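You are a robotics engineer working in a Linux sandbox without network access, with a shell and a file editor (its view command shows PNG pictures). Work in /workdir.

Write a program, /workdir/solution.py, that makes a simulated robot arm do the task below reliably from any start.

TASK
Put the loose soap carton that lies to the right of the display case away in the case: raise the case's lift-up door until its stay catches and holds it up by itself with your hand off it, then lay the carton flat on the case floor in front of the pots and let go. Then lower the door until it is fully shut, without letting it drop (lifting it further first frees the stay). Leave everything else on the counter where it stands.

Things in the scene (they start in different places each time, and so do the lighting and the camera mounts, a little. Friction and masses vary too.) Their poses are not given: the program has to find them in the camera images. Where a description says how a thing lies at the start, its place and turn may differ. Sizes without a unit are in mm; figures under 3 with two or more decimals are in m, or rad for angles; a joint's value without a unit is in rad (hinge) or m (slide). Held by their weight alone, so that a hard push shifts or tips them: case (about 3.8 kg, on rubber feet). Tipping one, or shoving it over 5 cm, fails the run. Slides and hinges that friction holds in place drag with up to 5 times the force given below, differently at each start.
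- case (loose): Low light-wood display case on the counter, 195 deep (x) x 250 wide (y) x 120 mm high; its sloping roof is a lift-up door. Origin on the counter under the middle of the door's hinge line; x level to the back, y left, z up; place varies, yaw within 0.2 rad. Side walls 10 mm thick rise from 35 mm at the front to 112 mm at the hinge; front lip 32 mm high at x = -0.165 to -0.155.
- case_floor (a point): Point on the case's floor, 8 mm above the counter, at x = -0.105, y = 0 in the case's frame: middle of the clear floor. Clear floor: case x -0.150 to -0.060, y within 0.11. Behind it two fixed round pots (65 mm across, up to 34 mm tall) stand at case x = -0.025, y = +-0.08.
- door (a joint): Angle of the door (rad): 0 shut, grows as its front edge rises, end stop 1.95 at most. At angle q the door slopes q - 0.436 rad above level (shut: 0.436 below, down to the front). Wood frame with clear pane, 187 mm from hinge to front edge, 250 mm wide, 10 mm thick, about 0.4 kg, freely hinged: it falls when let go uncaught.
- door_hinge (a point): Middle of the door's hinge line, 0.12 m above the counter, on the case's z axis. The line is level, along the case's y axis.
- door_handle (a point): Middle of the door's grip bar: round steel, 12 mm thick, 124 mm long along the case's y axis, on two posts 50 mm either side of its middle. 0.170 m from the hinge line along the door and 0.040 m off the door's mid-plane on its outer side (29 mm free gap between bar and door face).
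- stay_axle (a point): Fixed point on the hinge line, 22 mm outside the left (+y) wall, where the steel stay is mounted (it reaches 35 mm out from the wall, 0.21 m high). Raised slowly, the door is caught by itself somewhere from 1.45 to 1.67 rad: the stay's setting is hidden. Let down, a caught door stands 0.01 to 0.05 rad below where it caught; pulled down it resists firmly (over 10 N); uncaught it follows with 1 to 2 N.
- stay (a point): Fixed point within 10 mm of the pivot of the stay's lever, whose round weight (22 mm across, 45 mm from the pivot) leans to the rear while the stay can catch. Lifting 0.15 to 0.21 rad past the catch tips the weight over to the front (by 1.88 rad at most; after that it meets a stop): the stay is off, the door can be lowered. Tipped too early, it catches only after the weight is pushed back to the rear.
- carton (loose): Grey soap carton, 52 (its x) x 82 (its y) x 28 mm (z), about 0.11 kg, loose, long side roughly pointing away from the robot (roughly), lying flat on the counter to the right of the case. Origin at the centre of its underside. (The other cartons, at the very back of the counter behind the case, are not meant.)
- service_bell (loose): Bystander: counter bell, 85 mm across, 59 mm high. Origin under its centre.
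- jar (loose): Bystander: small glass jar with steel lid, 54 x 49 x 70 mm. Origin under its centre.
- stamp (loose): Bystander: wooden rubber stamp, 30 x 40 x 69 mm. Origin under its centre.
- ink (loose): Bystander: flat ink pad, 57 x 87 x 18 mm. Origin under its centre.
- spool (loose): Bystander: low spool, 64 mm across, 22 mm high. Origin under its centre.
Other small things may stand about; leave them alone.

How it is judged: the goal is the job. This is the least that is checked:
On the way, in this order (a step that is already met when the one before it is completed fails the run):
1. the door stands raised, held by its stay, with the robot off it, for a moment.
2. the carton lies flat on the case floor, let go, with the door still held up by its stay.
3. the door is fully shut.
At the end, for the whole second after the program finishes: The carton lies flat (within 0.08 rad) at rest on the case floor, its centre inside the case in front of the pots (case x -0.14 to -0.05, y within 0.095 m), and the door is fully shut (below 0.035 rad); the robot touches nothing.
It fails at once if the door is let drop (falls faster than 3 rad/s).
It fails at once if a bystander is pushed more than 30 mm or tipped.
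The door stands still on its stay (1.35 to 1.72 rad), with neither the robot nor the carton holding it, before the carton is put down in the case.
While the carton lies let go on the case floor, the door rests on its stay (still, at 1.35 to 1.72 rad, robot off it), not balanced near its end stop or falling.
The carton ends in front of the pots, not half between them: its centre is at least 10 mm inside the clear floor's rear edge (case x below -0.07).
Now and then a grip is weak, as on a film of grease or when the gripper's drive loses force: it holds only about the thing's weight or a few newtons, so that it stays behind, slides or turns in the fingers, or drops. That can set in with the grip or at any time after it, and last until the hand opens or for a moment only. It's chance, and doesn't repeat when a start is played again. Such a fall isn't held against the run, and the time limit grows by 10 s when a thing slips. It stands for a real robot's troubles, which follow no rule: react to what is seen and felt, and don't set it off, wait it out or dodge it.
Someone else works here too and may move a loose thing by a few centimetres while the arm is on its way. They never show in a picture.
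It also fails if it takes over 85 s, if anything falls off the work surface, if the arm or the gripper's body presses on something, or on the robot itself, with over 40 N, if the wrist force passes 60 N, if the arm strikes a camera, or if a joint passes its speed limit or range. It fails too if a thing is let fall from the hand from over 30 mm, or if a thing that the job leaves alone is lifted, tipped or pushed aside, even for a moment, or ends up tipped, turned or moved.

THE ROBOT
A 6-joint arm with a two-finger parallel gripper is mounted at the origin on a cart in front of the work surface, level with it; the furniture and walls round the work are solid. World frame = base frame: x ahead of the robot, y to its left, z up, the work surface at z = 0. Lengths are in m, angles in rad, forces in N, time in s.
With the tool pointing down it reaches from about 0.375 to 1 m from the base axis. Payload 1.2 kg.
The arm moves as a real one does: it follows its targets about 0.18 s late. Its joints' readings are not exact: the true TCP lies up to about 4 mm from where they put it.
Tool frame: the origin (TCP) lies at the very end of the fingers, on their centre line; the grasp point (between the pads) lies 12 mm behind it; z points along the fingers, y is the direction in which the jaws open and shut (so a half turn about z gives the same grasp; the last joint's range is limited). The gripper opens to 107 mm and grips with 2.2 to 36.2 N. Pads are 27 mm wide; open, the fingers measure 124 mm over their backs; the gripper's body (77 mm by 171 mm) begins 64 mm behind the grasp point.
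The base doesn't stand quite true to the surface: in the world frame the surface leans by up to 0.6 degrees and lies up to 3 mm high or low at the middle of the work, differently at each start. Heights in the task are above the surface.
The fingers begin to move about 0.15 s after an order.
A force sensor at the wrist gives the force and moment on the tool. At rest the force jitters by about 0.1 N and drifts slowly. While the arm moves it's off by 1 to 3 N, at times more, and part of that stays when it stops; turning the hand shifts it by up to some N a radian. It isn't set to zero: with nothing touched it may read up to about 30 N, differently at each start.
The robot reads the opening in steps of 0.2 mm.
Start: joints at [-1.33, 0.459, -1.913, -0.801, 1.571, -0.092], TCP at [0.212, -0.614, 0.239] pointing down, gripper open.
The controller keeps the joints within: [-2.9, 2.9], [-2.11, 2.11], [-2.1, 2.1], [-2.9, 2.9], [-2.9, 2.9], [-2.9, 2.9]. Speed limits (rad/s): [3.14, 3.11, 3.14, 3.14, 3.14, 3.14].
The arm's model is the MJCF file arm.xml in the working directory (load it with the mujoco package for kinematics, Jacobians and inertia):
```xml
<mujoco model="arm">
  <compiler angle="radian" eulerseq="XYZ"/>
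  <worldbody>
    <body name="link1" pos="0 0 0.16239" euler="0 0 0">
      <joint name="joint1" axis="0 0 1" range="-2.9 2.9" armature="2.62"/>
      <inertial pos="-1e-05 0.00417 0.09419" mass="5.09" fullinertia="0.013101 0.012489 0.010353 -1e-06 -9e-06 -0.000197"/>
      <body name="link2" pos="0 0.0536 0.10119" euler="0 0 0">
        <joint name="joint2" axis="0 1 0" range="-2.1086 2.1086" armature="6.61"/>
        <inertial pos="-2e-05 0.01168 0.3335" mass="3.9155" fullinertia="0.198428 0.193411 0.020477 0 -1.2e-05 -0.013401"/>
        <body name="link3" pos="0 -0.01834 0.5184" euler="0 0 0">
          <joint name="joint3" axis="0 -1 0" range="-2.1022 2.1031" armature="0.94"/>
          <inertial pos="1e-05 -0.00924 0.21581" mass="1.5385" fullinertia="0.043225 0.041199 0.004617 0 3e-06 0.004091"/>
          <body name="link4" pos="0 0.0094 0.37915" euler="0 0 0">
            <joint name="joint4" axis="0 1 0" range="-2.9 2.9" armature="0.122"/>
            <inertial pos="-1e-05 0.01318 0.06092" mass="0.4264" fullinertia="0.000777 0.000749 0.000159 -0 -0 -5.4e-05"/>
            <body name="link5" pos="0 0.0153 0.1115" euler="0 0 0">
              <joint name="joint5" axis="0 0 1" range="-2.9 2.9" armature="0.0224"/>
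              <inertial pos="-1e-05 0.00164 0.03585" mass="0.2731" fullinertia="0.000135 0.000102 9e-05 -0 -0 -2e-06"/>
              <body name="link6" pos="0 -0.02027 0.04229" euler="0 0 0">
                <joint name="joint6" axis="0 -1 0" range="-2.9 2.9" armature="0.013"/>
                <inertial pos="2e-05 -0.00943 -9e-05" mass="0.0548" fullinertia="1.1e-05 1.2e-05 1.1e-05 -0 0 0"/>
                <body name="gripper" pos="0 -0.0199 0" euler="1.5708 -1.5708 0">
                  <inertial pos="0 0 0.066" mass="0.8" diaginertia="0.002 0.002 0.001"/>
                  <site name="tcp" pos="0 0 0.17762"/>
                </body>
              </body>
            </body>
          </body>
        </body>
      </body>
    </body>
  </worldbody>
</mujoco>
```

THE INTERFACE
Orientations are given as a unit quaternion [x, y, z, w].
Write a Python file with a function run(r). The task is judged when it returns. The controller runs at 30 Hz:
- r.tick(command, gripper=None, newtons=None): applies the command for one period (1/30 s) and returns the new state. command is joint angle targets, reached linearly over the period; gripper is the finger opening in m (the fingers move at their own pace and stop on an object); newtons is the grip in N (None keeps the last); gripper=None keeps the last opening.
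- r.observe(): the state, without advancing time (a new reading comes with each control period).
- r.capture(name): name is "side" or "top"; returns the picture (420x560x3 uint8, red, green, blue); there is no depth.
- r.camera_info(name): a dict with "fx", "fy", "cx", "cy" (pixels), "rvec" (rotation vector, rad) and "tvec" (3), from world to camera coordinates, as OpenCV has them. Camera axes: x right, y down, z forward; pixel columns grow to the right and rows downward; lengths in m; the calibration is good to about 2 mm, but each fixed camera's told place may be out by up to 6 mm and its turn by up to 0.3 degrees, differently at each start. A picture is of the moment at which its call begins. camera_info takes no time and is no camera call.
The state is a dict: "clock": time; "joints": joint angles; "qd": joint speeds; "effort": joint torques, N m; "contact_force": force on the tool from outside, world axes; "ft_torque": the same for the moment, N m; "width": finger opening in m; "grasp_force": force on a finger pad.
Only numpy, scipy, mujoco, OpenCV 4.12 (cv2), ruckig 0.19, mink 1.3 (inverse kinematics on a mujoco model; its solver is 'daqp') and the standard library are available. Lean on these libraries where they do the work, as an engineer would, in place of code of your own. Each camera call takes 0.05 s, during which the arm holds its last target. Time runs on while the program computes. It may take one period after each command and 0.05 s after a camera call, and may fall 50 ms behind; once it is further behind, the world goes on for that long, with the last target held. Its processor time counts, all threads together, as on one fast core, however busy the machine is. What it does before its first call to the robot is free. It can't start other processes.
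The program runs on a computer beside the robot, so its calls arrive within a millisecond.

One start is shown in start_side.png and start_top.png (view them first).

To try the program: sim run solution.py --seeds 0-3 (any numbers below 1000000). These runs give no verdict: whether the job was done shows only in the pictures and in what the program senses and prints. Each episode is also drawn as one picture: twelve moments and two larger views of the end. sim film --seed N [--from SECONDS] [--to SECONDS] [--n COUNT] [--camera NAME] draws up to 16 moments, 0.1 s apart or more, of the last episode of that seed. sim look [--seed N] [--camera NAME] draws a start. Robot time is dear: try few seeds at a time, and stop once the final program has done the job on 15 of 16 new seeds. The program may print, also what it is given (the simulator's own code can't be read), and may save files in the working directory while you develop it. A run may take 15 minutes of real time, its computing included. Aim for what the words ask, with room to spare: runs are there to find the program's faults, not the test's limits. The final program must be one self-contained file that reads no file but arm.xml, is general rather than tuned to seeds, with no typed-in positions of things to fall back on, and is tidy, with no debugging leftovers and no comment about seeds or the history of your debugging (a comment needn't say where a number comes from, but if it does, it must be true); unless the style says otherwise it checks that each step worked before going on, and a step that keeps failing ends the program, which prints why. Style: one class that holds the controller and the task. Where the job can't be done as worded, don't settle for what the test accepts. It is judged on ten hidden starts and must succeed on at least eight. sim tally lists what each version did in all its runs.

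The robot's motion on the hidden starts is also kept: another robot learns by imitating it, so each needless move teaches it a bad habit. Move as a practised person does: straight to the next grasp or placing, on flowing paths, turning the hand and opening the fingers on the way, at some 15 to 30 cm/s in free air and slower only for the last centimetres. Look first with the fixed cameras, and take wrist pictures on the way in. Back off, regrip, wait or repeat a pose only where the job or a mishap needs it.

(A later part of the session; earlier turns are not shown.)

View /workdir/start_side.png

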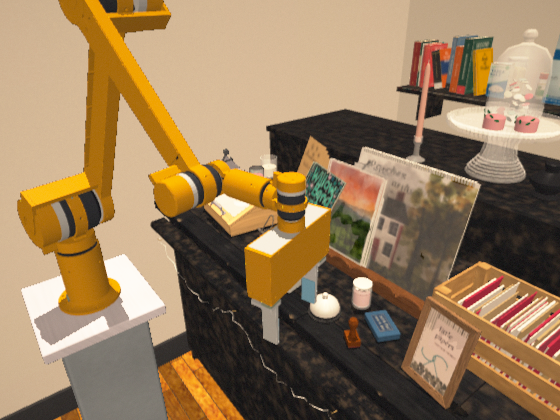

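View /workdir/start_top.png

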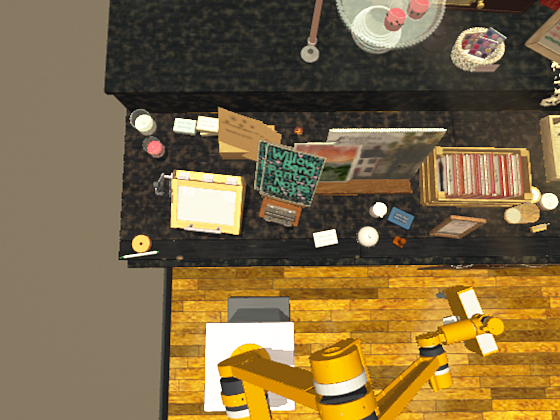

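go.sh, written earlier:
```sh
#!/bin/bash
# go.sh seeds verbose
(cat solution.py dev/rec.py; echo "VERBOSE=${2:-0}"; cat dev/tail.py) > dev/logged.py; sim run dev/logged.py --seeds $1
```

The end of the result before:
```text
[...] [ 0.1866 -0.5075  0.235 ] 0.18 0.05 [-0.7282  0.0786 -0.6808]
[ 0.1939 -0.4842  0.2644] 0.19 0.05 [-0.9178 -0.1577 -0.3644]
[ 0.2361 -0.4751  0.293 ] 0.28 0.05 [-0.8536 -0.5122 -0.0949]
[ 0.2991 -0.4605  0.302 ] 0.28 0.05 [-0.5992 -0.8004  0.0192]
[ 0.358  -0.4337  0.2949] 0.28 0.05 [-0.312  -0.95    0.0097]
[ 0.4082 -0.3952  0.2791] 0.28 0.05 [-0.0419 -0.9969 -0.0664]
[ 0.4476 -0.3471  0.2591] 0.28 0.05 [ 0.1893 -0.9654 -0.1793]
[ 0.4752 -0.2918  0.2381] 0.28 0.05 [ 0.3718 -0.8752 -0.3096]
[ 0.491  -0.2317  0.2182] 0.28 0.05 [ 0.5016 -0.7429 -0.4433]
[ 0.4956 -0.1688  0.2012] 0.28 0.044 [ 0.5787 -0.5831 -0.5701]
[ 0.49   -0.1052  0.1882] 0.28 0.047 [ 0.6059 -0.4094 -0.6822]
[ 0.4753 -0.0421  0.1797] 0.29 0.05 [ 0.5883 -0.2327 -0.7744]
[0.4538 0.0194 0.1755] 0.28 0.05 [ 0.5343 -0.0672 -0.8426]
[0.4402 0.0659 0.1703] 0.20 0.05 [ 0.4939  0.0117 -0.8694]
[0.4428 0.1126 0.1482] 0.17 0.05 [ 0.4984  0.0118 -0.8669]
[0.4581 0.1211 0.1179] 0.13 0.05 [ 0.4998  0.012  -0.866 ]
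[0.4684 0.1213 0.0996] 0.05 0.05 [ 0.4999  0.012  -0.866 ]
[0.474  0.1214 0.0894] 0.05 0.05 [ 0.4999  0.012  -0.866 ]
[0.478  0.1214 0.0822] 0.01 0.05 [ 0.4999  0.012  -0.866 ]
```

```bash
cd /workdir; cat > /tmp/e.py <<'E'
from ed import *
sub("((.055, .095), (.07, .1), (.085, .105), (.07, .125), (.09, .13), (.05, .18))","((.03, .095), (.045, .1), (.06, .105), (.045, .125), (.065, .13), (.0, .18))")
sub("lane_x = min(x[between].min() - room, np.interp(lane_y, (here[1], touch[1]), (here[0], touch[0])))","lane_x = min(x[between].min() - room - grasp.length / 2 - grasp.shift,\n                                 np.interp(lane_y, (here[1], touch[1]), (here[0], touch[0])))")
E
PYTHONPATH=dev python /tmp/e.py;export OMP_NUM_THREADS=1 OPENBLAS_NUM_THREADS=1; python dev/paths.py | grep -E '^(4|6|7) '; dev/go.sh 1-4 1
```

```text
4 1.4 t27>56 d28 e1.97 x-89 y-20 h0 |  12 fin/door@0.00 c24 3.9s |  19 loa/lip@0.99 c17 z97 3.1s 65+39ms |  15 pal/wall@0.00 c50  13 fin/door@0.98 c50 2.8s
4 1.66 t27>45 d25 e1.83 x-96 y0 h0 |   7 fin/door@0.10 c24 3.9s |  16 loa/lip@0.99 c18 z99 3.1s 14+43ms |  20 fin/lip@0.00 c50   8 fin/door@0.98 c50 2.8s
4 1.4 t27>63 d26 e1.97 x-88 y0 h0 |  12 fin/door@0.00 c24 3.8s |  17 loa/lip@0.99 c16 z98 3.0s 72+47ms |   9 pal/lip@0.00 c50  13 fin/door@0.98 c50 2.8s
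6 1.4 t27>58 d21 e2.03 x-89 y20 h0 |  12 fin/door@0.00 c22 3.8s |  18 loa/lip@0.99 c20 z97 3.0s 80+32ms |  14 pal/lip@0.00 c50  13 fin/door@0.98 c50 2.8s
6 1.66 t27>47 d27 e1.94 x-94 y0 h0 |   7 fin/door@0.11 c22 3.8s |  16 loa/lip@0.99 c20 z99 2.9s 22+35ms |  20 fin/lip@0.00 c50   8 fin/door@0.98 c50 2.8s
6 1.4 t27>61 d12 e2.04 x-89 y20 h0 |  12 fin/door@0.09 c22 3.9s |  14 loa/wall@0.62 c22 z101 3.0s 75+43ms |  11 mot/door@0.32 c50  13 fin/door@0.98 c50 2.8s
7 1.4 t41>55 d20 e2.05 x-113 y40 h0 |  12 fin/door@0.00 c17 3.9s |  12 fin/wall@0.91 c17 z97 3.0s 93+30ms |  10 fin/lip@0.00 c50  13 fin/door@0.98 c50 2.8s
7 1.66 t41>41 d27 e1.98 x-117 y-40 h0 |   7 fin/door@0.10 c17 3.8s |  12 loa/lip@0.99 c17 z100 2.8s 6+32ms |  15 fin/lip@0.00 c50   8 fin/door@0.98 c50 2.8s
7 1.4 t41>62 d19 e2.02 x-108 y-40 h0 |   7 fin/door@0.34 c17 4.3s |  12 fin/wall@0.99 c17 z120 3.1s 114+58ms |   8 fin/lip@0.00 c50  13 fin/door@0.98 c50 2.8s
seed 1: ran (28.42 s)
  peaks (forces smoothed over 0.04 s; joint_speed as a share of its limit): {'wrist_N': 31.4, 'joint_speed': 0.48}
  printed:
    Done: the carton is in the case and the door is shut.
    saved data/r_-0.08953.pkl
    0.00 see_shut_case -> [0.6462 0.2138 0.1769] 58ms
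    0.00 see_carton -> [ 0.459  -0.2657  2.7285] 47ms
    3.45 see_shut_case -> [0.6461 0.2139 0.1761] 21ms
    4.23 see_shut_case -> [0.6458 0.2134 0.1727] 19ms
    5.38 travel -> done p=[0.4782 0.1837 0.0839]
    5.82 grip_bar -> True w=0.0116 off=[0. 0. 0.]
    7.65 swing -> done a=1.350 give=-4.0
    8.55 swing -> done a=1.560 give=-4.0
    9.38 swing -> blocked a=1.479 give=-4.0
    9.42 see_carton -> [ 0.459  -0.2657  2.7292] 41ms
    9.42 see_carton -> [ 0.4611 -0.2712  2.6807] 11ms
    9.65 plan_grasp -> heading=-0.412 tilt=0.838 width=0.082 5ms
    11.32 see_carton -> [ 0.459  -0.2657  2.7288] 11ms
    12.23 see_carton -> [ 0.4606 -0.2709  2.6967] 16ms
    13.52 travel -> done p=[ 0.459  -0.2657  0.0249]
    13.55 plan_place -> centre=[-0.117  0.     0.   ] turn=0 tilt=0.838 5ms
    15.18 see_open_case -> [0.6459 0.215  0.1785] 3ms
    16.77 travel -> done p=[0.531  0.1923 0.0595]
    17.67 creep -> None p=[0.5311 0.1932 0.0304]
    17.90 lay -> [0.531  0.1932 0.1769] 33ms
    20.63 travel -> done p=[0.5978 0.2051 0.287 ]
    20.63 carton_in_case -> True 6ms
    21.05 grip_bar -> True w=0.0116 off=[0. 0. 0.]
    22.12 swing -> done a=1.759 give=0.0
    22.82 swing -> done a=1.529 give=0.3
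    23.35 swing -> done a=1.399 give=0.3
    25.12 swing -> done a=0.090 give=0.3
    25.88 swing -> blocked a=0.019 give=0.3
    26.88 travel -> done p=[0.4496 0.1788 0.1401]
seed 2: ran (8.88 s)
  peaks (forces smoothed over 0.04 s; joint_speed as a share of its limit): {'wrist_N': 34.1, 'joint_speed': 0.48}; upsets: ['case was moved 19 mm at 4.7 s']
  printed:
    Stopped: the door jams on the way up.
    saved data/r_-0.07753.pkl
    0.00 see_shut_case -> [0.6575 0.1432 0.0948] 72ms
    0.00 see_carton -> [ 0.4571 -0.2833  2.9157] 58ms
    3.32 see_shut_case -> [0.6575 0.1433 0.0954] 23ms
    4.10 see_shut_case -> [0.6574 0.1434 0.0915] 20ms
    5.25 travel -> done p=[0.4876 0.127  0.0839]
    6.92 grip_bar -> True w=0.0116 off=[0.0152 0.0014 0.    ]
    7.25 swing -> blocked a=0.006 give=-0.5
    7.48 swing -> blocked a=0.027 give=-0.9
seed 3: ran (29.92 s)
  peaks (forces smoothed over 0.04 s; joint_speed as a share of its limit): {'wrist_N': 12.57, 'joint_speed': 0.48}; upsets: ['case was moved 25 mm at 3.4 s']
  printed:
    Done: the carton is in the case and the door is shut.
    saved data/r_-0.08777.pkl
    0.00 see_shut_case -> [0.6241 0.1442 0.0327] 51ms
    0.00 see_carton -> [ 0.4676 -0.3401  2.9545] 43ms
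    3.25 see_shut_case -> [0.624  0.1442 0.0309] 28ms
    4.03 see_shut_case -> [0.6107 0.1655 0.0308] 21ms
    4.03 travel -> moved p=[0.4197 0.0825 0.17  ]
    5.18 travel -> done p=[0.4402 0.1601 0.0839]
    6.08 grip_bar -> True w=0.0116 off=[-0.0027 -0.0001  0.    ]
    7.92 swing -> done a=1.350 give=-4.0
    8.82 swing -> done a=1.560 give=-4.0
    9.78 swing -> blocked a=1.448 give=-4.0
    9.82 see_carton -> [ 0.4676 -0.3401  2.9545] 20ms
    9.82 see_carton -> [ 0.465  -0.3464  2.9296] 7ms
    10.05 plan_grasp -> heading=-0.187 tilt=0.838 width=0.082 10ms
    11.88 see_carton -> [ 0.4677 -0.3396  2.9517] 17ms
    12.83 see_carton -> [ 0.4648 -0.3464  2.9335] 16ms
    14.12 travel -> done p=[ 0.4675 -0.3401  0.0249]
    14.15 plan_place -> centre=[-0.117  0.04   0.   ] turn=0 tilt=0.918 62ms
    15.88 see_open_case -> [0.6103 0.1673 0.0322] 7ms
    17.47 travel -> done p=[0.4878 0.2009 0.0617]
    18.30 creep -> None p=[0.4887 0.2019 0.0334]
    19.17 creep -> None p=[0.4899 0.2018 0.0327]
    19.40 lay -> [0.4899 0.2018 0.0308] 48ms
    22.17 travel -> done p=[0.5538 0.1638 0.2853]
    22.17 carton_in_case -> True 6ms
    22.58 grip_bar -> True w=0.0116 off=[-0.0027 -0.0001  0.    ]
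    23.65 swing -> done a=1.728 give=-0.1
    24.35 swing -> done a=1.498 give=-0.1
    24.88 swing -> done a=1.368 give=-0.0
    26.62 swing -> done a=0.090 give=-0.0
    27.38 swing -> blocked a=0.020 give=0.2
    28.38 travel -> done p=[0.4083 0.1598 0.14  ]
seed 4: ran (9.68 s)
  peaks (forces smoothed over 0.04 s; joint_speed as a share of its limit): {'wrist_N': 9.94, 'joint_speed': 0.48}
  printed:
    Stopped: the door jams on the way up.
    saved data/r_-0.08598.pkl
    0.00 see_shut_case -> [0.6676 0.1934 0.0816] 71ms
    0.00 see_carton -> [ 0.4953 -0.3187  0.573 ] 47ms
    3.42 see_shut_case -> [0.6675 0.1931 0.0803] 20ms
    4.20 see_shut_case -> [0.6672 0.1927 0.0787] 36ms
    5.35 travel -> done p=[0.4975 0.1795 0.0838]
    5.98 grip_bar -> True w=0.0116 off=[0.0013 0.0001 0.    ]
    7.08 swing -> blocked a=0.577 give=-0.6
    8.28 swing -> blocked a=0.104 give=-3.0
seed 1 drawn, picture: /workdir/pics/film_19_1.png
seed 2 drawn, picture: /workdir/pics/film_19_2.png
seed 3 drawn, picture: /workdir/pics/film_19_3.png
seed 4 drawn, picture: /workdir/pics/film_19_4.png
4 run
```

```bash
cd /workdir; python dev/plot.py data/r_-0.08953.pkl; cp m.png o.png; python dev/plot.py data/r_-0.07753.pkl 3.5 8
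```

View /workdir/o.png

View /workdir/m.png

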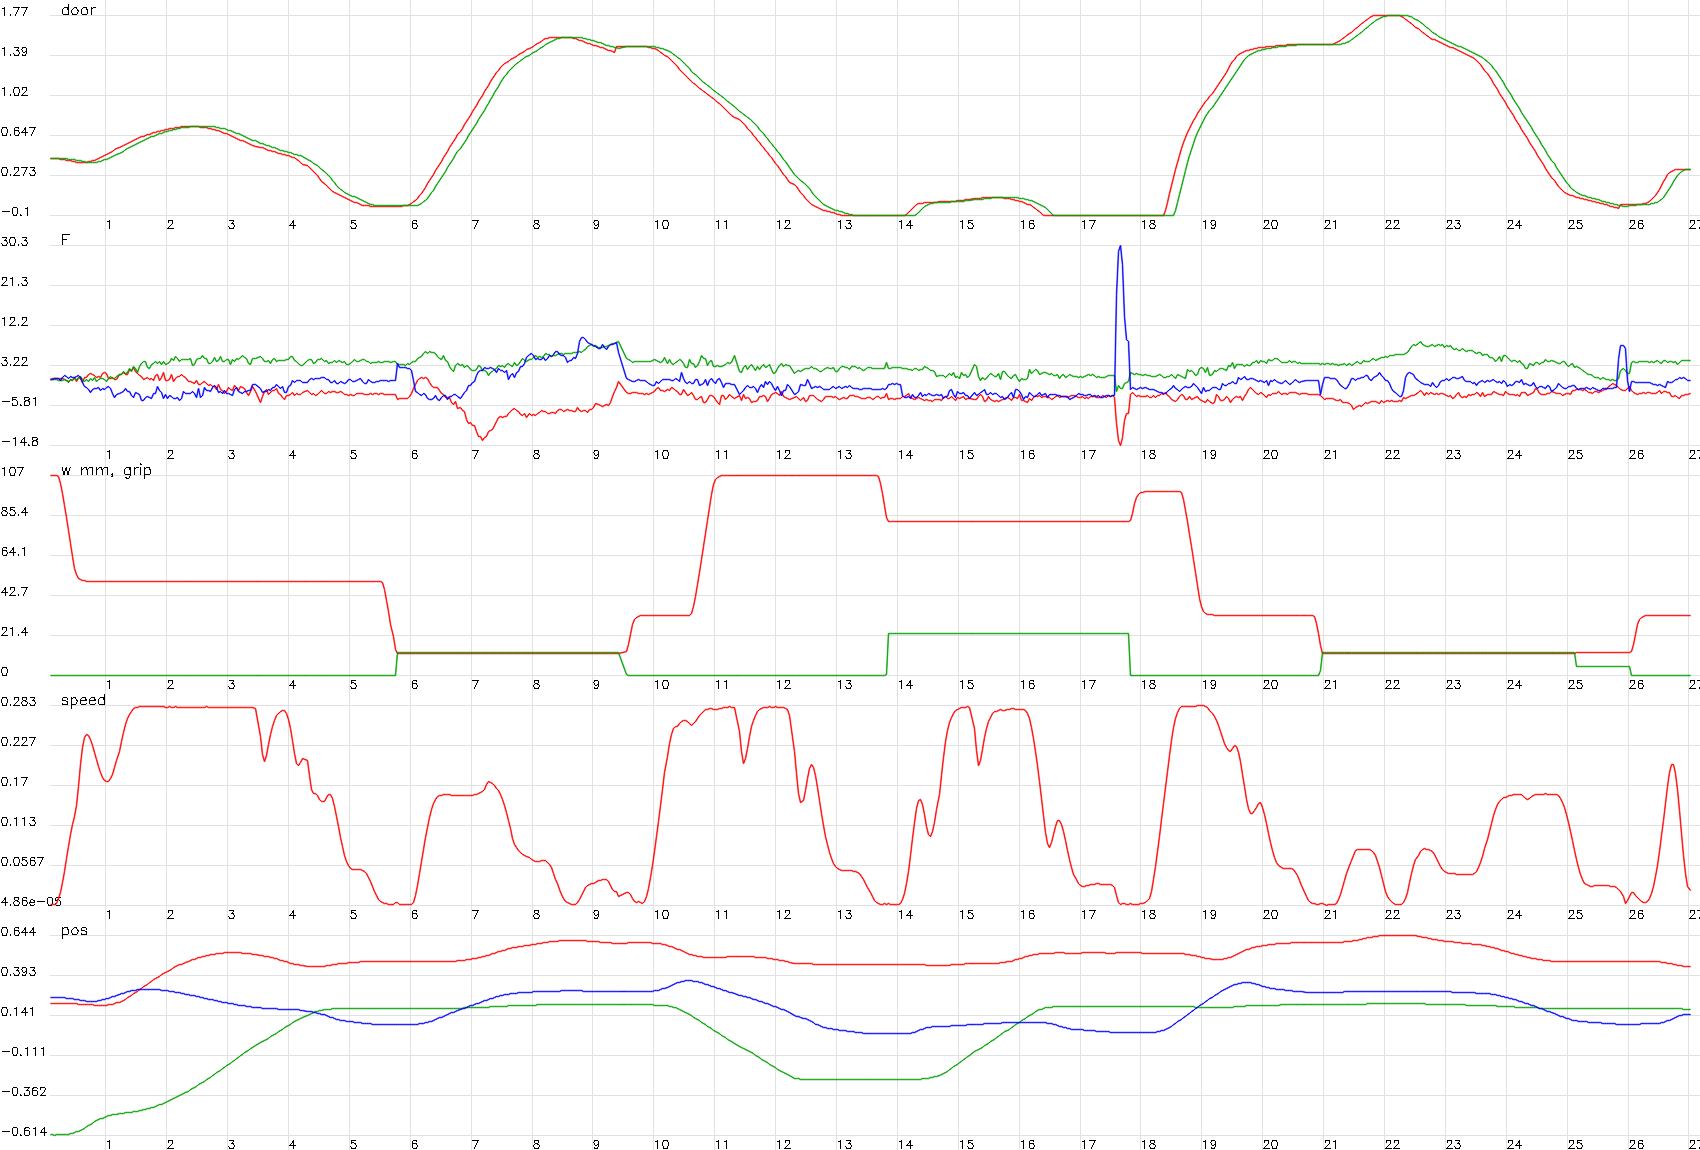

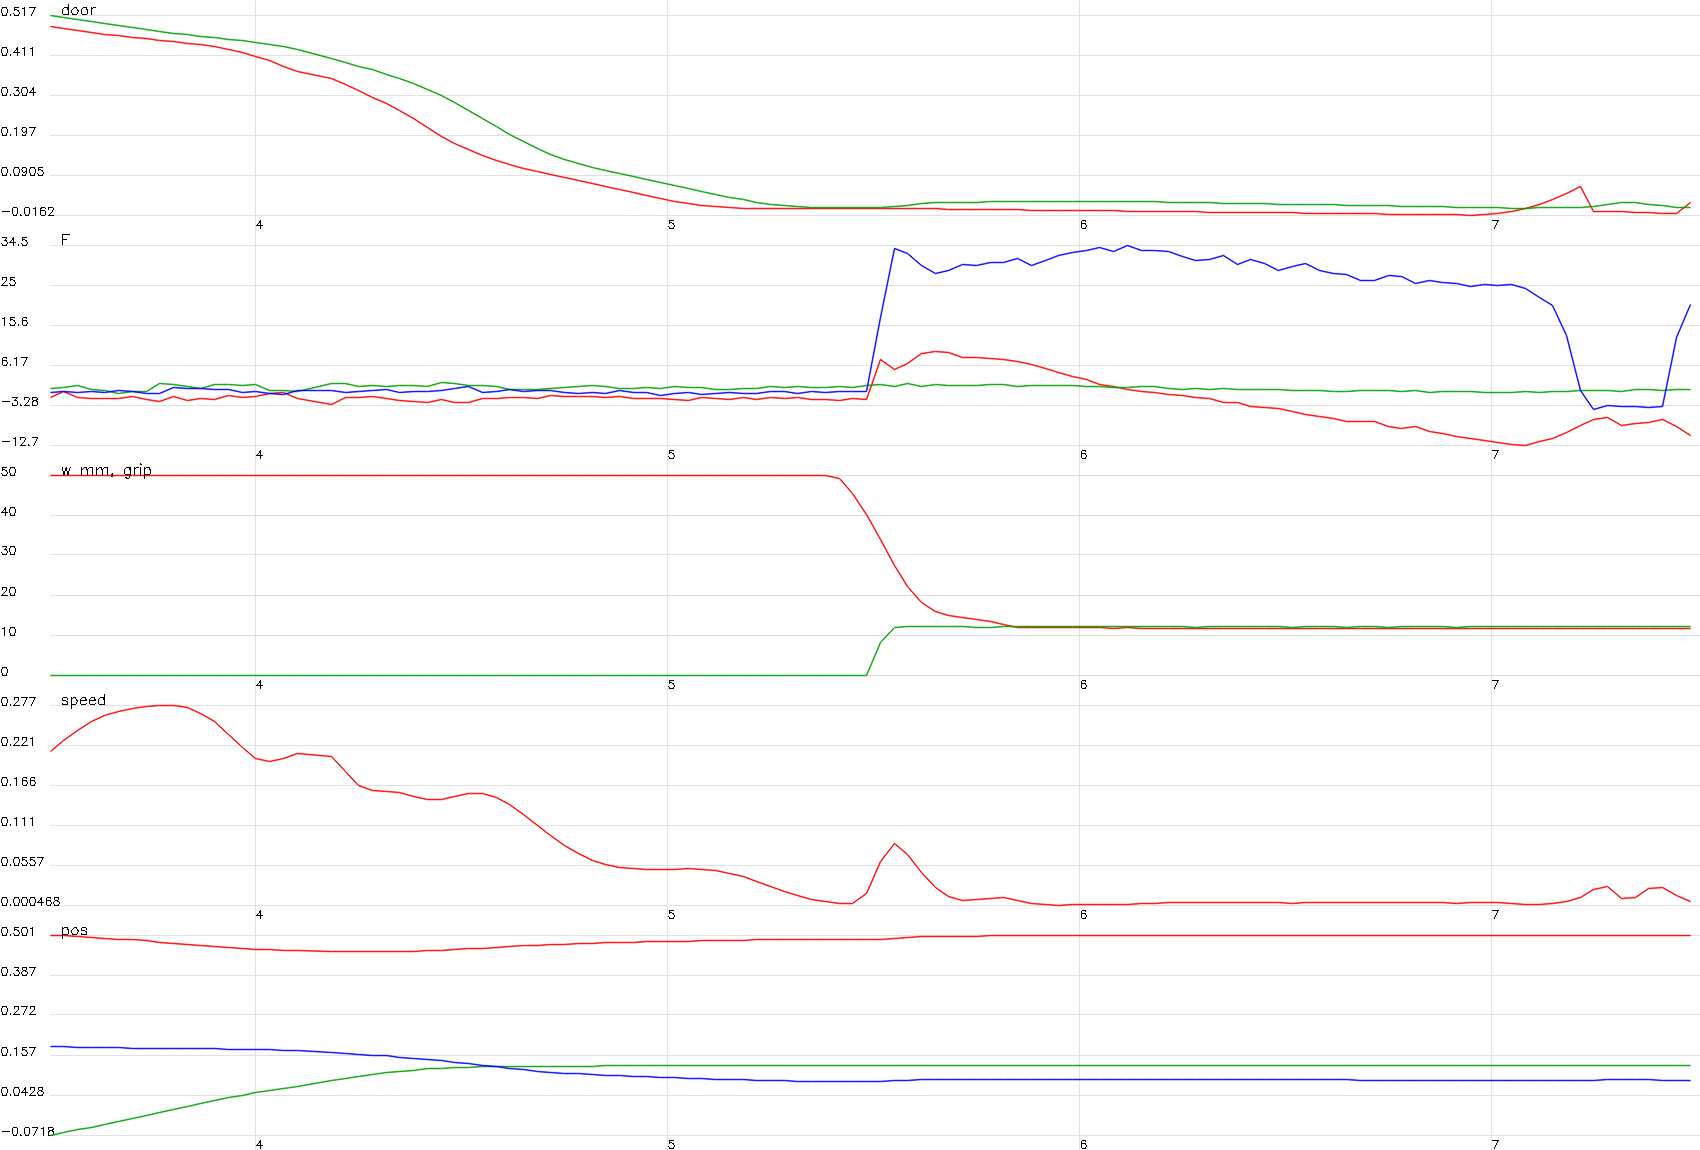

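```bash
cd /workdir; cat > /tmp/e.py <<'E'
from ed import *
sub("ELBOW_LIMIT = 2.08","ELBOW_LIMIT = 2.09")
sub("start, narrowest = self.force @ self.door_axes(self.angle)[1], self.state[\"width\"]","start, narrowest = (self.force - self.free_force) @ self.door_axes(self.angle)[1], self.state[\"width\"]")
sub('''            outward, upward = self.door_axes(felt)
            strain = (self.force - self.free_force) @ outward
            self.give += np.sign(strain) * max(abs(strain) - 2, 0) * (outward @ fingers) * 5e-5
            self.give = np.clip(self.give, -.004, .004)
''','''            axes = self.door_axes(felt)
            strain, lift = axes @ (self.force - self.free_force)
            self.yield_along_fingers(np.sign(strain) * max(abs(strain) - 2, 0) * (axes[0] @ fingers) * 5e-5)
''')
sub("sign * (start - self.force @ upward) > resistance","sign * (start - lift) > resistance")
sub('''    def grip_bar(self''','''    def yield_along_fingers(self, distance):
        self.give = np.clip(self.give + distance, -.004, .004)

    def grip_bar(self''')
sub('''                self.case, self.case_offset = self.case + shift, self.case_offset + shift
''','''                self.case, self.case_offset = self.case + shift, self.case_offset + shift
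                self.yield_along_fingers(-shift @ fingers)
''')
sub("jaw = self.hand(self.case[2], DOOR_TILT, np.pi / 2)[:, 1]","_, jaw, fingers = self.hand(self.case[2], DOOR_TILT, np.pi / 2).T")
method('reach_shut_bar','''
    def way_to_shut_bar(self):
        """Sweep in from the right and come down along the fingers; or shift over, if the bar is between them."""
        bar, rot = self.fk(self.bar_joints(0))
        away = (self.fk(self.q)[0] - bar) @ rot
        if (abs(away) < (.025, .012, .04)).all():
            return [self.bar_joints(0)]
        if np.linalg.norm(away) < .2:
            return [self.bar_joints(0, back) for back in (.055, .03, 0)]
        beside = bar + rot @ (-.12, 0, -.09) + .03 * Z
        return [self.lean(beside, self.case[2], DOOR_TILT, np.pi / 2)] + [self.bar_joints(0, back) for back in (.085, .03, 0)]

    def reach_shut_bar(self):
        """Go to the shut door's bar, following the case if it is moved meanwhile. True on arrival."""
        looks, outcome = [.15, .04, .001], "moved"
        while outcome == "moved":
            outcome = self.travel(self.way_to_shut_bar(), careful=.02, width=.05, looks=looks,
                                  look=lambda: self.update_case(self.look_at_shut_case(), .004))
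        return outcome == "done"
''')
sub("[.3, .1] if self.at_raised_bar() else []","[.25, .055] if self.at_raised_bar() else []")
method('pivot_point','''
    def pivot_point(self, grasp, place, rock):
        """The grasp point while the carton stands on one bottom edge, its far end raised by `rock`."""
        edge = -np.copysign(grasp.length / 2, rock)
        arm = -edge - grasp.shift
        along = edge + arm * np.cos(rock) - GRASP_HEIGHT * np.sin(rock)
        height = FLOOR_HEIGHT + arm * np.sin(rock) + GRASP_HEIGHT * np.cos(rock)
        centre = self.to_world(self.case, place.centre)
        return self.to_world((*centre[:2], self.case[2] + place.turn), (along, 0, height))
''')
method('plan_place','''
    def plan_place(self, grasp):
        """Choose the spot, turn and lean that leave the arm room under the door, with little to roll flat."""
        self.shape_hand(grasp)
        case, pots = self.case_outline(), np.array([(POT_X, y, 0) for y in POT_YS])
        half = np.array([grasp.length, grasp.width]) / 2
        tilts = grasp.tilt + .035 * np.array(sorted(range(-8, 26), key=abs))
        best = (np.inf, 0.0, None)

        def joints(place, rock):
            return self.ik(self.pivot_point(grasp, place, rock), self.hand(self.case[2] + place.turn, place.tilt))

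        for turn, tilt in itertools.product((0, .15, -.15, .3, -.3), tilts[(tilts > .65) & (tilts < 1.1)]):
            rock, depth = tilt - grasp.tilt, half @ (np.cos(turn), abs(np.sin(turn)))
            if abs(rock) + abs(turn) / 3 > best[0]:
                continue
            place = SimpleNamespace(centre=np.array([LIP_X + .012 + depth, 0, 0]), turn=turn, tilt=tilt)
            for _ in range(2):
                self.fk(joints(place, rock))
                short = .009 - self.gap(("load",), case.lip)
                self.fk(joints(place, 0))
                place.centre[0] += 1.3 * max(short, .008 - self.gap(("fingers",), case.lip), 0)
            front = place.centre[0]
            for y, deeper in itertools.product((0, -.02, .02, -.04, .04), (0, .007, .014)):
                place = SimpleNamespace(centre=np.array([front + deeper, y, 0]), turn=turn, tilt=tilt)
                beyond = abs(self.to_local((*place.centre[:2], turn), pots)[:, :2]) - half
                if np.linalg.norm(np.maximum(beyond, 0), axis=1).min() < POT_RADIUS + .007 or place.centre[0] > -.085:
                    continue
                rearmost, foremost = joints(place, max(rock, 0)), joints(place, min(rock, 0))
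                if -rearmost[2] > ELBOW_LIMIT:
                    continue
                self.fk(foremost)
                room = self.gap(WRIST, case.door)
                cost = abs(rock) + abs(turn) / 3 + abs(y) + deeper + 40 * max(.025 - room, 0)
                if cost < best[0] and self.gap(("palm", "fingers"), case.walls) > .009:
                    best = (cost, room, place)
        if best[1] < 0:
            raise Failure("the arm has no room to lay the carton under the raised door")
        return best[2]
''')
sub("best = (np.inf, 0.0, None)","best = (np.inf, -1.0, None)")
sub('''        self.creep([np.r_[point[:2], z] for z in np.arange(point[2], flat[2] - .012, -.028 * DT)[1:]], rot, unloaded + 2.5)''',
'''        self.tick(self.q + self.step, 0.0, LIGHT_GRIP)
        heights = np.arange(self.fk(self.q)[0][2], flat[2] - .012, -.025 * DT)[1:]
        self.creep([np.r_[point[:2], z] for z in heights], rot, unloaded + 2.5)''')
sub('''        if rock > .05 or miss[2] > .008:
            self.tick(None, 0.0, LIGHT_GRIP)
''','''        if abs(rock) > .05 or miss[2] > .008:
''')
E
PYTHONPATH=dev python /tmp/e.py
cat > dev/b.py <<'E'
from off import *
T=make(0)
for k in (0,4):
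  T=make(k);T.rest_angle=1.5;g=T.plan_grasp()
  for x,y in ((.595,.11),(.595,.17),(.61,.125),(.62,.125),(.595,.24),(.69,.24)):
    o=[]
    for yaw in (-.2,0,.2):
      for rest in (1.41,1.5,1.6):
        T.case=np.array([x,y,yaw]);T.rest_angle=rest
        try:
            p,t=tm(T.plan_place,g);T.fk(T.ik(T.pivot_point(g,p,min(0,p.tilt-g.tilt)),T.hand(yaw+p.turn,p.tilt)));o.append('%2.0f t%.0f %3dms'%(1e3*T.gap(WRIST,T.case_outline().door),np.degrees(p.tilt),t))
        except Failure: o.append('   ------   ')
    print(g.width,x,y,'|'.join(o))
E
export OMP_NUM_THREADS=1 OPENBLAS_NUM_THREADS=1; python dev/b.py
```

```text
0.082 0.595 0.11 15 t58 372ms|24 t56 293ms|31 t52  70ms|   ------   | 5 t46 343ms|23 t50 206ms| 2 t46 356ms|17 t48 365ms|34 t48  83ms
0.082 0.595 0.17 22 t62 460ms|28 t58 299ms|28 t52  66ms| 6 t54 382ms|21 t54 434ms|27 t48   9ms|10 t48 403ms|23 t48 221ms|33 t46  22ms
0.082 0.61 0.125 25 t62 458ms|25 t56 199ms|26 t50  43ms| 8 t52 388ms|22 t52 331ms|32 t48   9ms|14 t48 401ms|27 t48   7ms|44 t48   7ms
0.082 0.62 0.125 28 t62 394ms|28 t56 183ms|26 t50  37ms|17 t54 431ms|25 t50  49ms|39 t48  13ms|26 t50 187ms|33 t48  12ms|50 t48  14ms
0.082 0.595 0.24 20 t62 561ms|26 t58 305ms|27 t52 134ms|29 t62 505ms|26 t54 183ms|25 t50  30ms|23 t48 168ms|29 t48  11ms|41 t48  12ms
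0.082 0.69 0.24 24 t62 551ms|27 t58 321ms|27 t52  63ms|27 t58 292ms|29 t54 124ms|25 t48  10ms|26 t50  27ms|31 t48  10ms|48 t48  10ms
0.052 0.595 0.11    ------   |16 t59 148ms|27 t57 131ms|   ------   |   ------   |19 t53 145ms|   ------   | 3 t41 166ms|26 t47 102ms
0.052 0.595 0.17 10 t61 219ms|27 t61 140ms|25 t55 128ms|   ------   |11 t55 152ms|24 t51 111ms| 2 t45 149ms|14 t45 149ms|25 t43  22ms
0.052 0.61 0.125  7 t59 162ms|23 t59 159ms|29 t55 113ms|   ------   | 9 t49 160ms|26 t49  84ms| 5 t45 156ms|17 t45 152ms|26 t43  24ms
0.052 0.62 0.125 16 t61 180ms|32 t61 165ms|29 t55 106ms| 3 t51 151ms|16 t51 150ms|28 t47  57ms|12 t47 147ms|25 t47  66ms|26 t43  19ms
0.052 0.595 0.24  8 t61 152ms|25 t61 139ms|30 t57 115ms|17 t61 145ms|28 t59 122ms|26 t53 103ms|12 t53 147ms|26 t53  98ms|26 t47  58ms
0.052 0.69 0.24 11 t61 158ms|27 t61 163ms|30 t57 122ms|26 t61 131ms|26 t57 128ms|29 t53  96ms|29 t53 104ms|27 t49  74ms|25 t45  37ms
```

```bash
cd /workdir; cat > /tmp/e.py <<'E'
from ed import *
sub('''            for y, deeper in itertools.product((0, -.02, .02, -.04, .04), (0, .007, .014)):
                place = SimpleNamespace(centre=np.array([front + deeper, y, 0]), turn=turn, tilt=tilt)
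                beyond = abs(self.to_local((*place.centre[:2], turn), pots)[:, :2]) - half
                if np.linalg.norm(np.maximum(beyond, 0), axis=1).min() < POT_RADIUS + .007 or place.centre[0] > -.085:
                    continue
                rearmost, foremost = joints(place, max(rock, 0)), joints(place, min(rock, 0))
                if -rearmost[2] > ELBOW_LIMIT:
                    continue
                self.fk(foremost)
                room = self.gap(WRIST, case.door)
''','''            for y in (0, -.02, .02, -.04, .04):
                place = SimpleNamespace(centre=np.array([front, y, 0]), turn=turn, tilt=tilt)
                deeper = max(-joints(place, max(rock, 0))[2] - ELBOW_LIMIT, 0) * .45    # metres per radian of elbow
                place.centre[0] += deeper
                beyond = abs(self.to_local((*place.centre[:2], turn), pots)[:, :2]) - half
                if np.linalg.norm(np.maximum(beyond, 0), axis=1).min() < POT_RADIUS + .007 or place.centre[0] > -.085:
                    continue
                self.fk(joints(place, min(rock, 0)))
                room = self.gap(("motor",), case.door)
''')
sub("if cost < best[0] and self.gap((\"palm\", \"fingers\"), case.walls) > .009:","if (cost < best[0] and -joints(place, max(rock, 0))[2] < ELBOW_LIMIT + .003\n                        and self.gap((\"palm\", \"fingers\"), case.walls) > .009):")
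sub("room = self.gap((\"motor\",), case.door)","room = self.gap(WRIST, case.door)")
E
PYTHONPATH=dev python /tmp/e.py; export OMP_NUM_THREADS=1 OPENBLAS_NUM_THREADS=1; python dev/b.py | head -6; sed -i "s/and 'creep' not in l/and 'creep' not in l or 'blocked' in l/" dev/tail.py; dev/go.sh 2,4-8
```

```text
0.082 0.595 0.11 15 t58 161ms|24 t56 102ms|24 t50  16ms|   ------   | 5 t48 139ms|22 t48  76ms| 2 t48 140ms|17 t48 151ms|25 t48  17ms
0.082 0.595 0.17 22 t62 186ms|28 t58  97ms|28 t52  22ms|11 t54 154ms|26 t54  69ms|27 t48   5ms| 9 t44 151ms|21 t48 107ms|35 t48   5ms
0.082 0.61 0.125 25 t62 175ms|26 t56  76ms|26 t50  17ms| 8 t52 152ms|22 t52 126ms|33 t48   6ms|17 t48 163ms|28 t48  16ms|39 t48   5ms
0.082 0.62 0.125 28 t62 157ms|28 t56  79ms|26 t50  19ms|17 t54 215ms|24 t48  15ms|39 t48   6ms|27 t48  13ms|34 t48   6ms|50 t48   5ms
0.082 0.595 0.24 20 t62 272ms|26 t58 151ms|27 t52  36ms|24 t60 203ms|26 t54  87ms|25 t50  12ms|23 t48  59ms|29 t48   5ms|41 t48   5ms
0.082 0.69 0.24 24 t62 231ms|27 t58 149ms|27 t52  25ms|27 t58 132ms|29 t54  67ms|25 t48   9ms|26 t50  21ms|31 t48   7ms|48 t48   7ms
seed 2: ran (29.52 s)
  peaks (forces smoothed over 0.04 s; joint_speed as a share of its limit): {'wrist_N': 11.91, 'joint_speed': 0.48}; upsets: ['case was moved 19 mm at 4.7 s']
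  printed:
    Done: the carton is in the case and the door is shut.
    saved data/r_-0.07753.pkl
    5.12 travel -> moved p=[0.4854 0.1269 0.0884]
    10.83 swing -> blocked a=1.526 give=-4.0
    11.10 plan_grasp -> heading=-0.227 tilt=0.838 width=0.082 13ms
    12.87 see_carton -> None 7ms
    14.92 plan_place -> centre=[-0.117  0.     0.   ] turn=0 tilt=0.838 3ms
    26.98 swing -> blocked a=0.014 give=-0.0
seed 4: ran (29.6 s)
  peaks (forces smoothed over 0.04 s; joint_speed as a share of its limit): {'wrist_N': 11.08, 'joint_speed': 0.48}
  printed:
    Done: the carton is in the case and the door is shut.
    saved data/r_-0.08598.pkl
    9.33 swing -> blocked a=1.538 give=-4.0
    9.60 plan_grasp -> heading=-0.993 tilt=0.471 width=0.052 25ms
    13.63 plan_place -> centre=[-0.092  0.     0.   ] turn=0 tilt=0.891 69ms
    27.07 swing -> blocked a=0.013 give=3.2
seed 5: ran (31.46 s, 0.07 s of it while the program computed)
  peaks (forces smoothed over 0.04 s; joint_speed as a share of its limit): {'wrist_N': 10.17, 'joint_speed': 0.48}
  printed:
    Done: the carton is in the case and the door is shut.
    saved data/r_-0.08693.pkl
    12.17 swing -> blocked a=1.599 give=-4.0
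    12.43 plan_grasp -> heading=-0.022 tilt=0.838 width=0.082 11ms
    14.47 see_carton -> None 4ms
    16.55 plan_place -> centre=[-0.117 -0.02   0.   ] turn=0 tilt=0.838 6ms
    28.85 swing -> blocked a=0.005 give=3.2
seed 6: ran (32.4 s)
  peaks (forces smoothed over 0.04 s; joint_speed as a share of its limit): {'wrist_N': 10.45, 'joint_speed': 0.48}
  printed:
    Done: the carton is in the case and the door is shut.
    saved data/r_-0.11714.pkl
    12.30 swing -> blocked a=1.606 give=-4.0
    12.57 plan_grasp -> heading=-1.101 tilt=0.471 width=0.052 31ms
    16.50 plan_place -> centre=[-0.093  0.     0.   ] turn=0 tilt=0.856 58ms
    29.87 swing -> blocked a=0.014 give=2.5
seed 7: ran (32.18 s)
  peaks (forces smoothed over 0.04 s; joint_speed as a share of its limit): {'wrist_N': 13.18, 'joint_speed': 0.48}
  printed:
    Done: the carton is in the case and the door is shut.
    saved data/r_-0.11149.pkl
    12.00 swing -> blocked a=1.619 give=-4.0
    12.27 plan_grasp -> heading=0.353 tilt=0.716 width=0.082 24ms
    14.23 see_carton -> None 8ms
    16.28 plan_place -> centre=[-0.117  0.     0.   ] turn=0 tilt=0.786 21ms
    29.65 swing -> blocked a=0.011 give=2.1
seed 8: ran (31.95 s)
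  peaks (forces smoothed over 0.04 s; joint_speed as a share of its limit): {'wrist_N': 10.79, 'joint_speed': 0.48}; upsets: ['case was moved 16 mm at 4.7 s']
  printed:
    Done: the carton is in the case and the door is shut.
    saved data/r_-0.09031.pkl
    5.02 travel -> moved p=[0.4544 0.1334 0.0885]
    12.83 swing -> blocked a=1.622 give=-4.0
    13.10 plan_grasp -> heading=-0.246 tilt=0.838 width=0.082 11ms
    15.00 see_carton -> None 3ms
    17.05 plan_place -> centre=[-0.117  0.     0.   ] turn=0 tilt=0.838 7ms
    29.42 swing -> blocked a=0.016 give=0.1
seed 2 drawn, picture: /workdir/pics/film_25_2.png
seed 4 drawn, picture: /workdir/pics/film_25_4.png
seed 5 drawn, picture: /workdir/pics/film_25_5.png
seed 6 drawn, picture: /workdir/pics/film_25_6.png
seed 7 drawn, picture: /workdir/pics/film_25_7.png
seed 8 drawn, picture: /workdir/pics/film_25_8.png
6 run
```

```bash
cd /workdir; grep -h -B3 -A1 "see_carton -> None" data/l_-0.07753.txt data/l_-0.11149.txt; cat > dev/chk.py <<'E'
from off import *
import glob,os
class Play:
    def __init__(s,D): s.D=D;s.i=0
    def observe(s): return s.D['pics'][0][1]
    def camera_info(s,n): return s.D['info'][n]
    def capture(s,n): return s.D['pics'][s.i][2]
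def replay(f):
    D=pickle.load(open(f,'rb'));r=Play(D);T=CartonStower(r);T.survey();T.case=D['case'];T.side_offset=D['side_offset']
    def view(i): r.i=i;T.state=D['pics'][i][1];return T.snap(D['pics'][i][0])
    return D,T,view
def crop(v,T,p,h=45,k=3,mask=False):
    u=T.project(v.camera,p).astype(int);im=v.image if not mask else (v.image*(.6+.4*v.free[...,None])).astype('u1')
    return cv2.resize(im[u[1]-h:u[1]+h,u[0]-h:u[0]+h,::-1],None,fx=k,fy=k,interpolation=cv2.INTER_CUBIC)
if __name__=='__main__':
  cols=[]
  for f in sorted(glob.glob('data/r_*'),key=os.path.getmtime)[-int(sys.argv[1]):]:
    D,T,view=replay(f);S=[i for i,p in enumerate(D['pics']) if p[0]=='side']
    if len(S)<3: continue
    v=view(S[-2]);seen=T.search_case_floor(v)
    print(f,None if seen is None else (T.to_local(T.case,(*(seen+T.side_offset)[:2],0))[:2],round((seen[2]-T.case[2]+.8)%np.pi-.8,2)),'shut seen:',(view(-2) and T.look_at_shut_case()) is not None)
    c=T.to_world(T.case,(-.1,0,.05))
    cols.append(np.vstack([crop(view(S[1]),T,(*T.carton[:2],.03),mask=True),crop(view(S[-2]),T,c),crop(view(-1),T,c)]))
  while len(cols)%6: cols.append(0*cols[0])
  cv2.imwrite('m.png',np.vstack([np.hstack(cols[i:i+6]) for i in range(0,len(cols),6)]))
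E
python dev/chk.py 6
```

View /workdir/m.png

```text
10.87 see_carton -> [ 0.457  -0.2836  2.915 ] 15ms
10.87 see_carton -> [ 0.4601 -0.2758  2.905 ] 7ms
11.10 plan_grasp -> heading=-0.227 tilt=0.838 width=0.082 13ms
12.87 see_carton -> None 7ms
12.87 see_carton -> [ 0.4598 -0.2758  2.9059] 11ms
--
12.03 see_carton -> [ 0.5129 -0.2724  0.3526] 19ms
12.03 see_carton -> [ 0.5091 -0.267   0.334 ] 8ms
12.27 plan_grasp -> heading=0.353 tilt=0.716 width=0.082 24ms
14.23 see_carton -> None 8ms
14.23 see_carton -> [ 0.5083 -0.2677  0.3447] 11ms
data/r_-0.08598.pkl None shut seen: True
data/r_-0.08693.pkl None shut seen: True
data/r_-0.07753.pkl (array([-0.11 ,  0.007]), np.float64(0.0)) shut seen: True
data/r_-0.11714.pkl None shut seen: True
data/r_-0.11149.pkl None shut seen: True
data/r_-0.09031.pkl (array([-0.1186, -0.0088]), np.float64(-0.05)) shut seen: True
```

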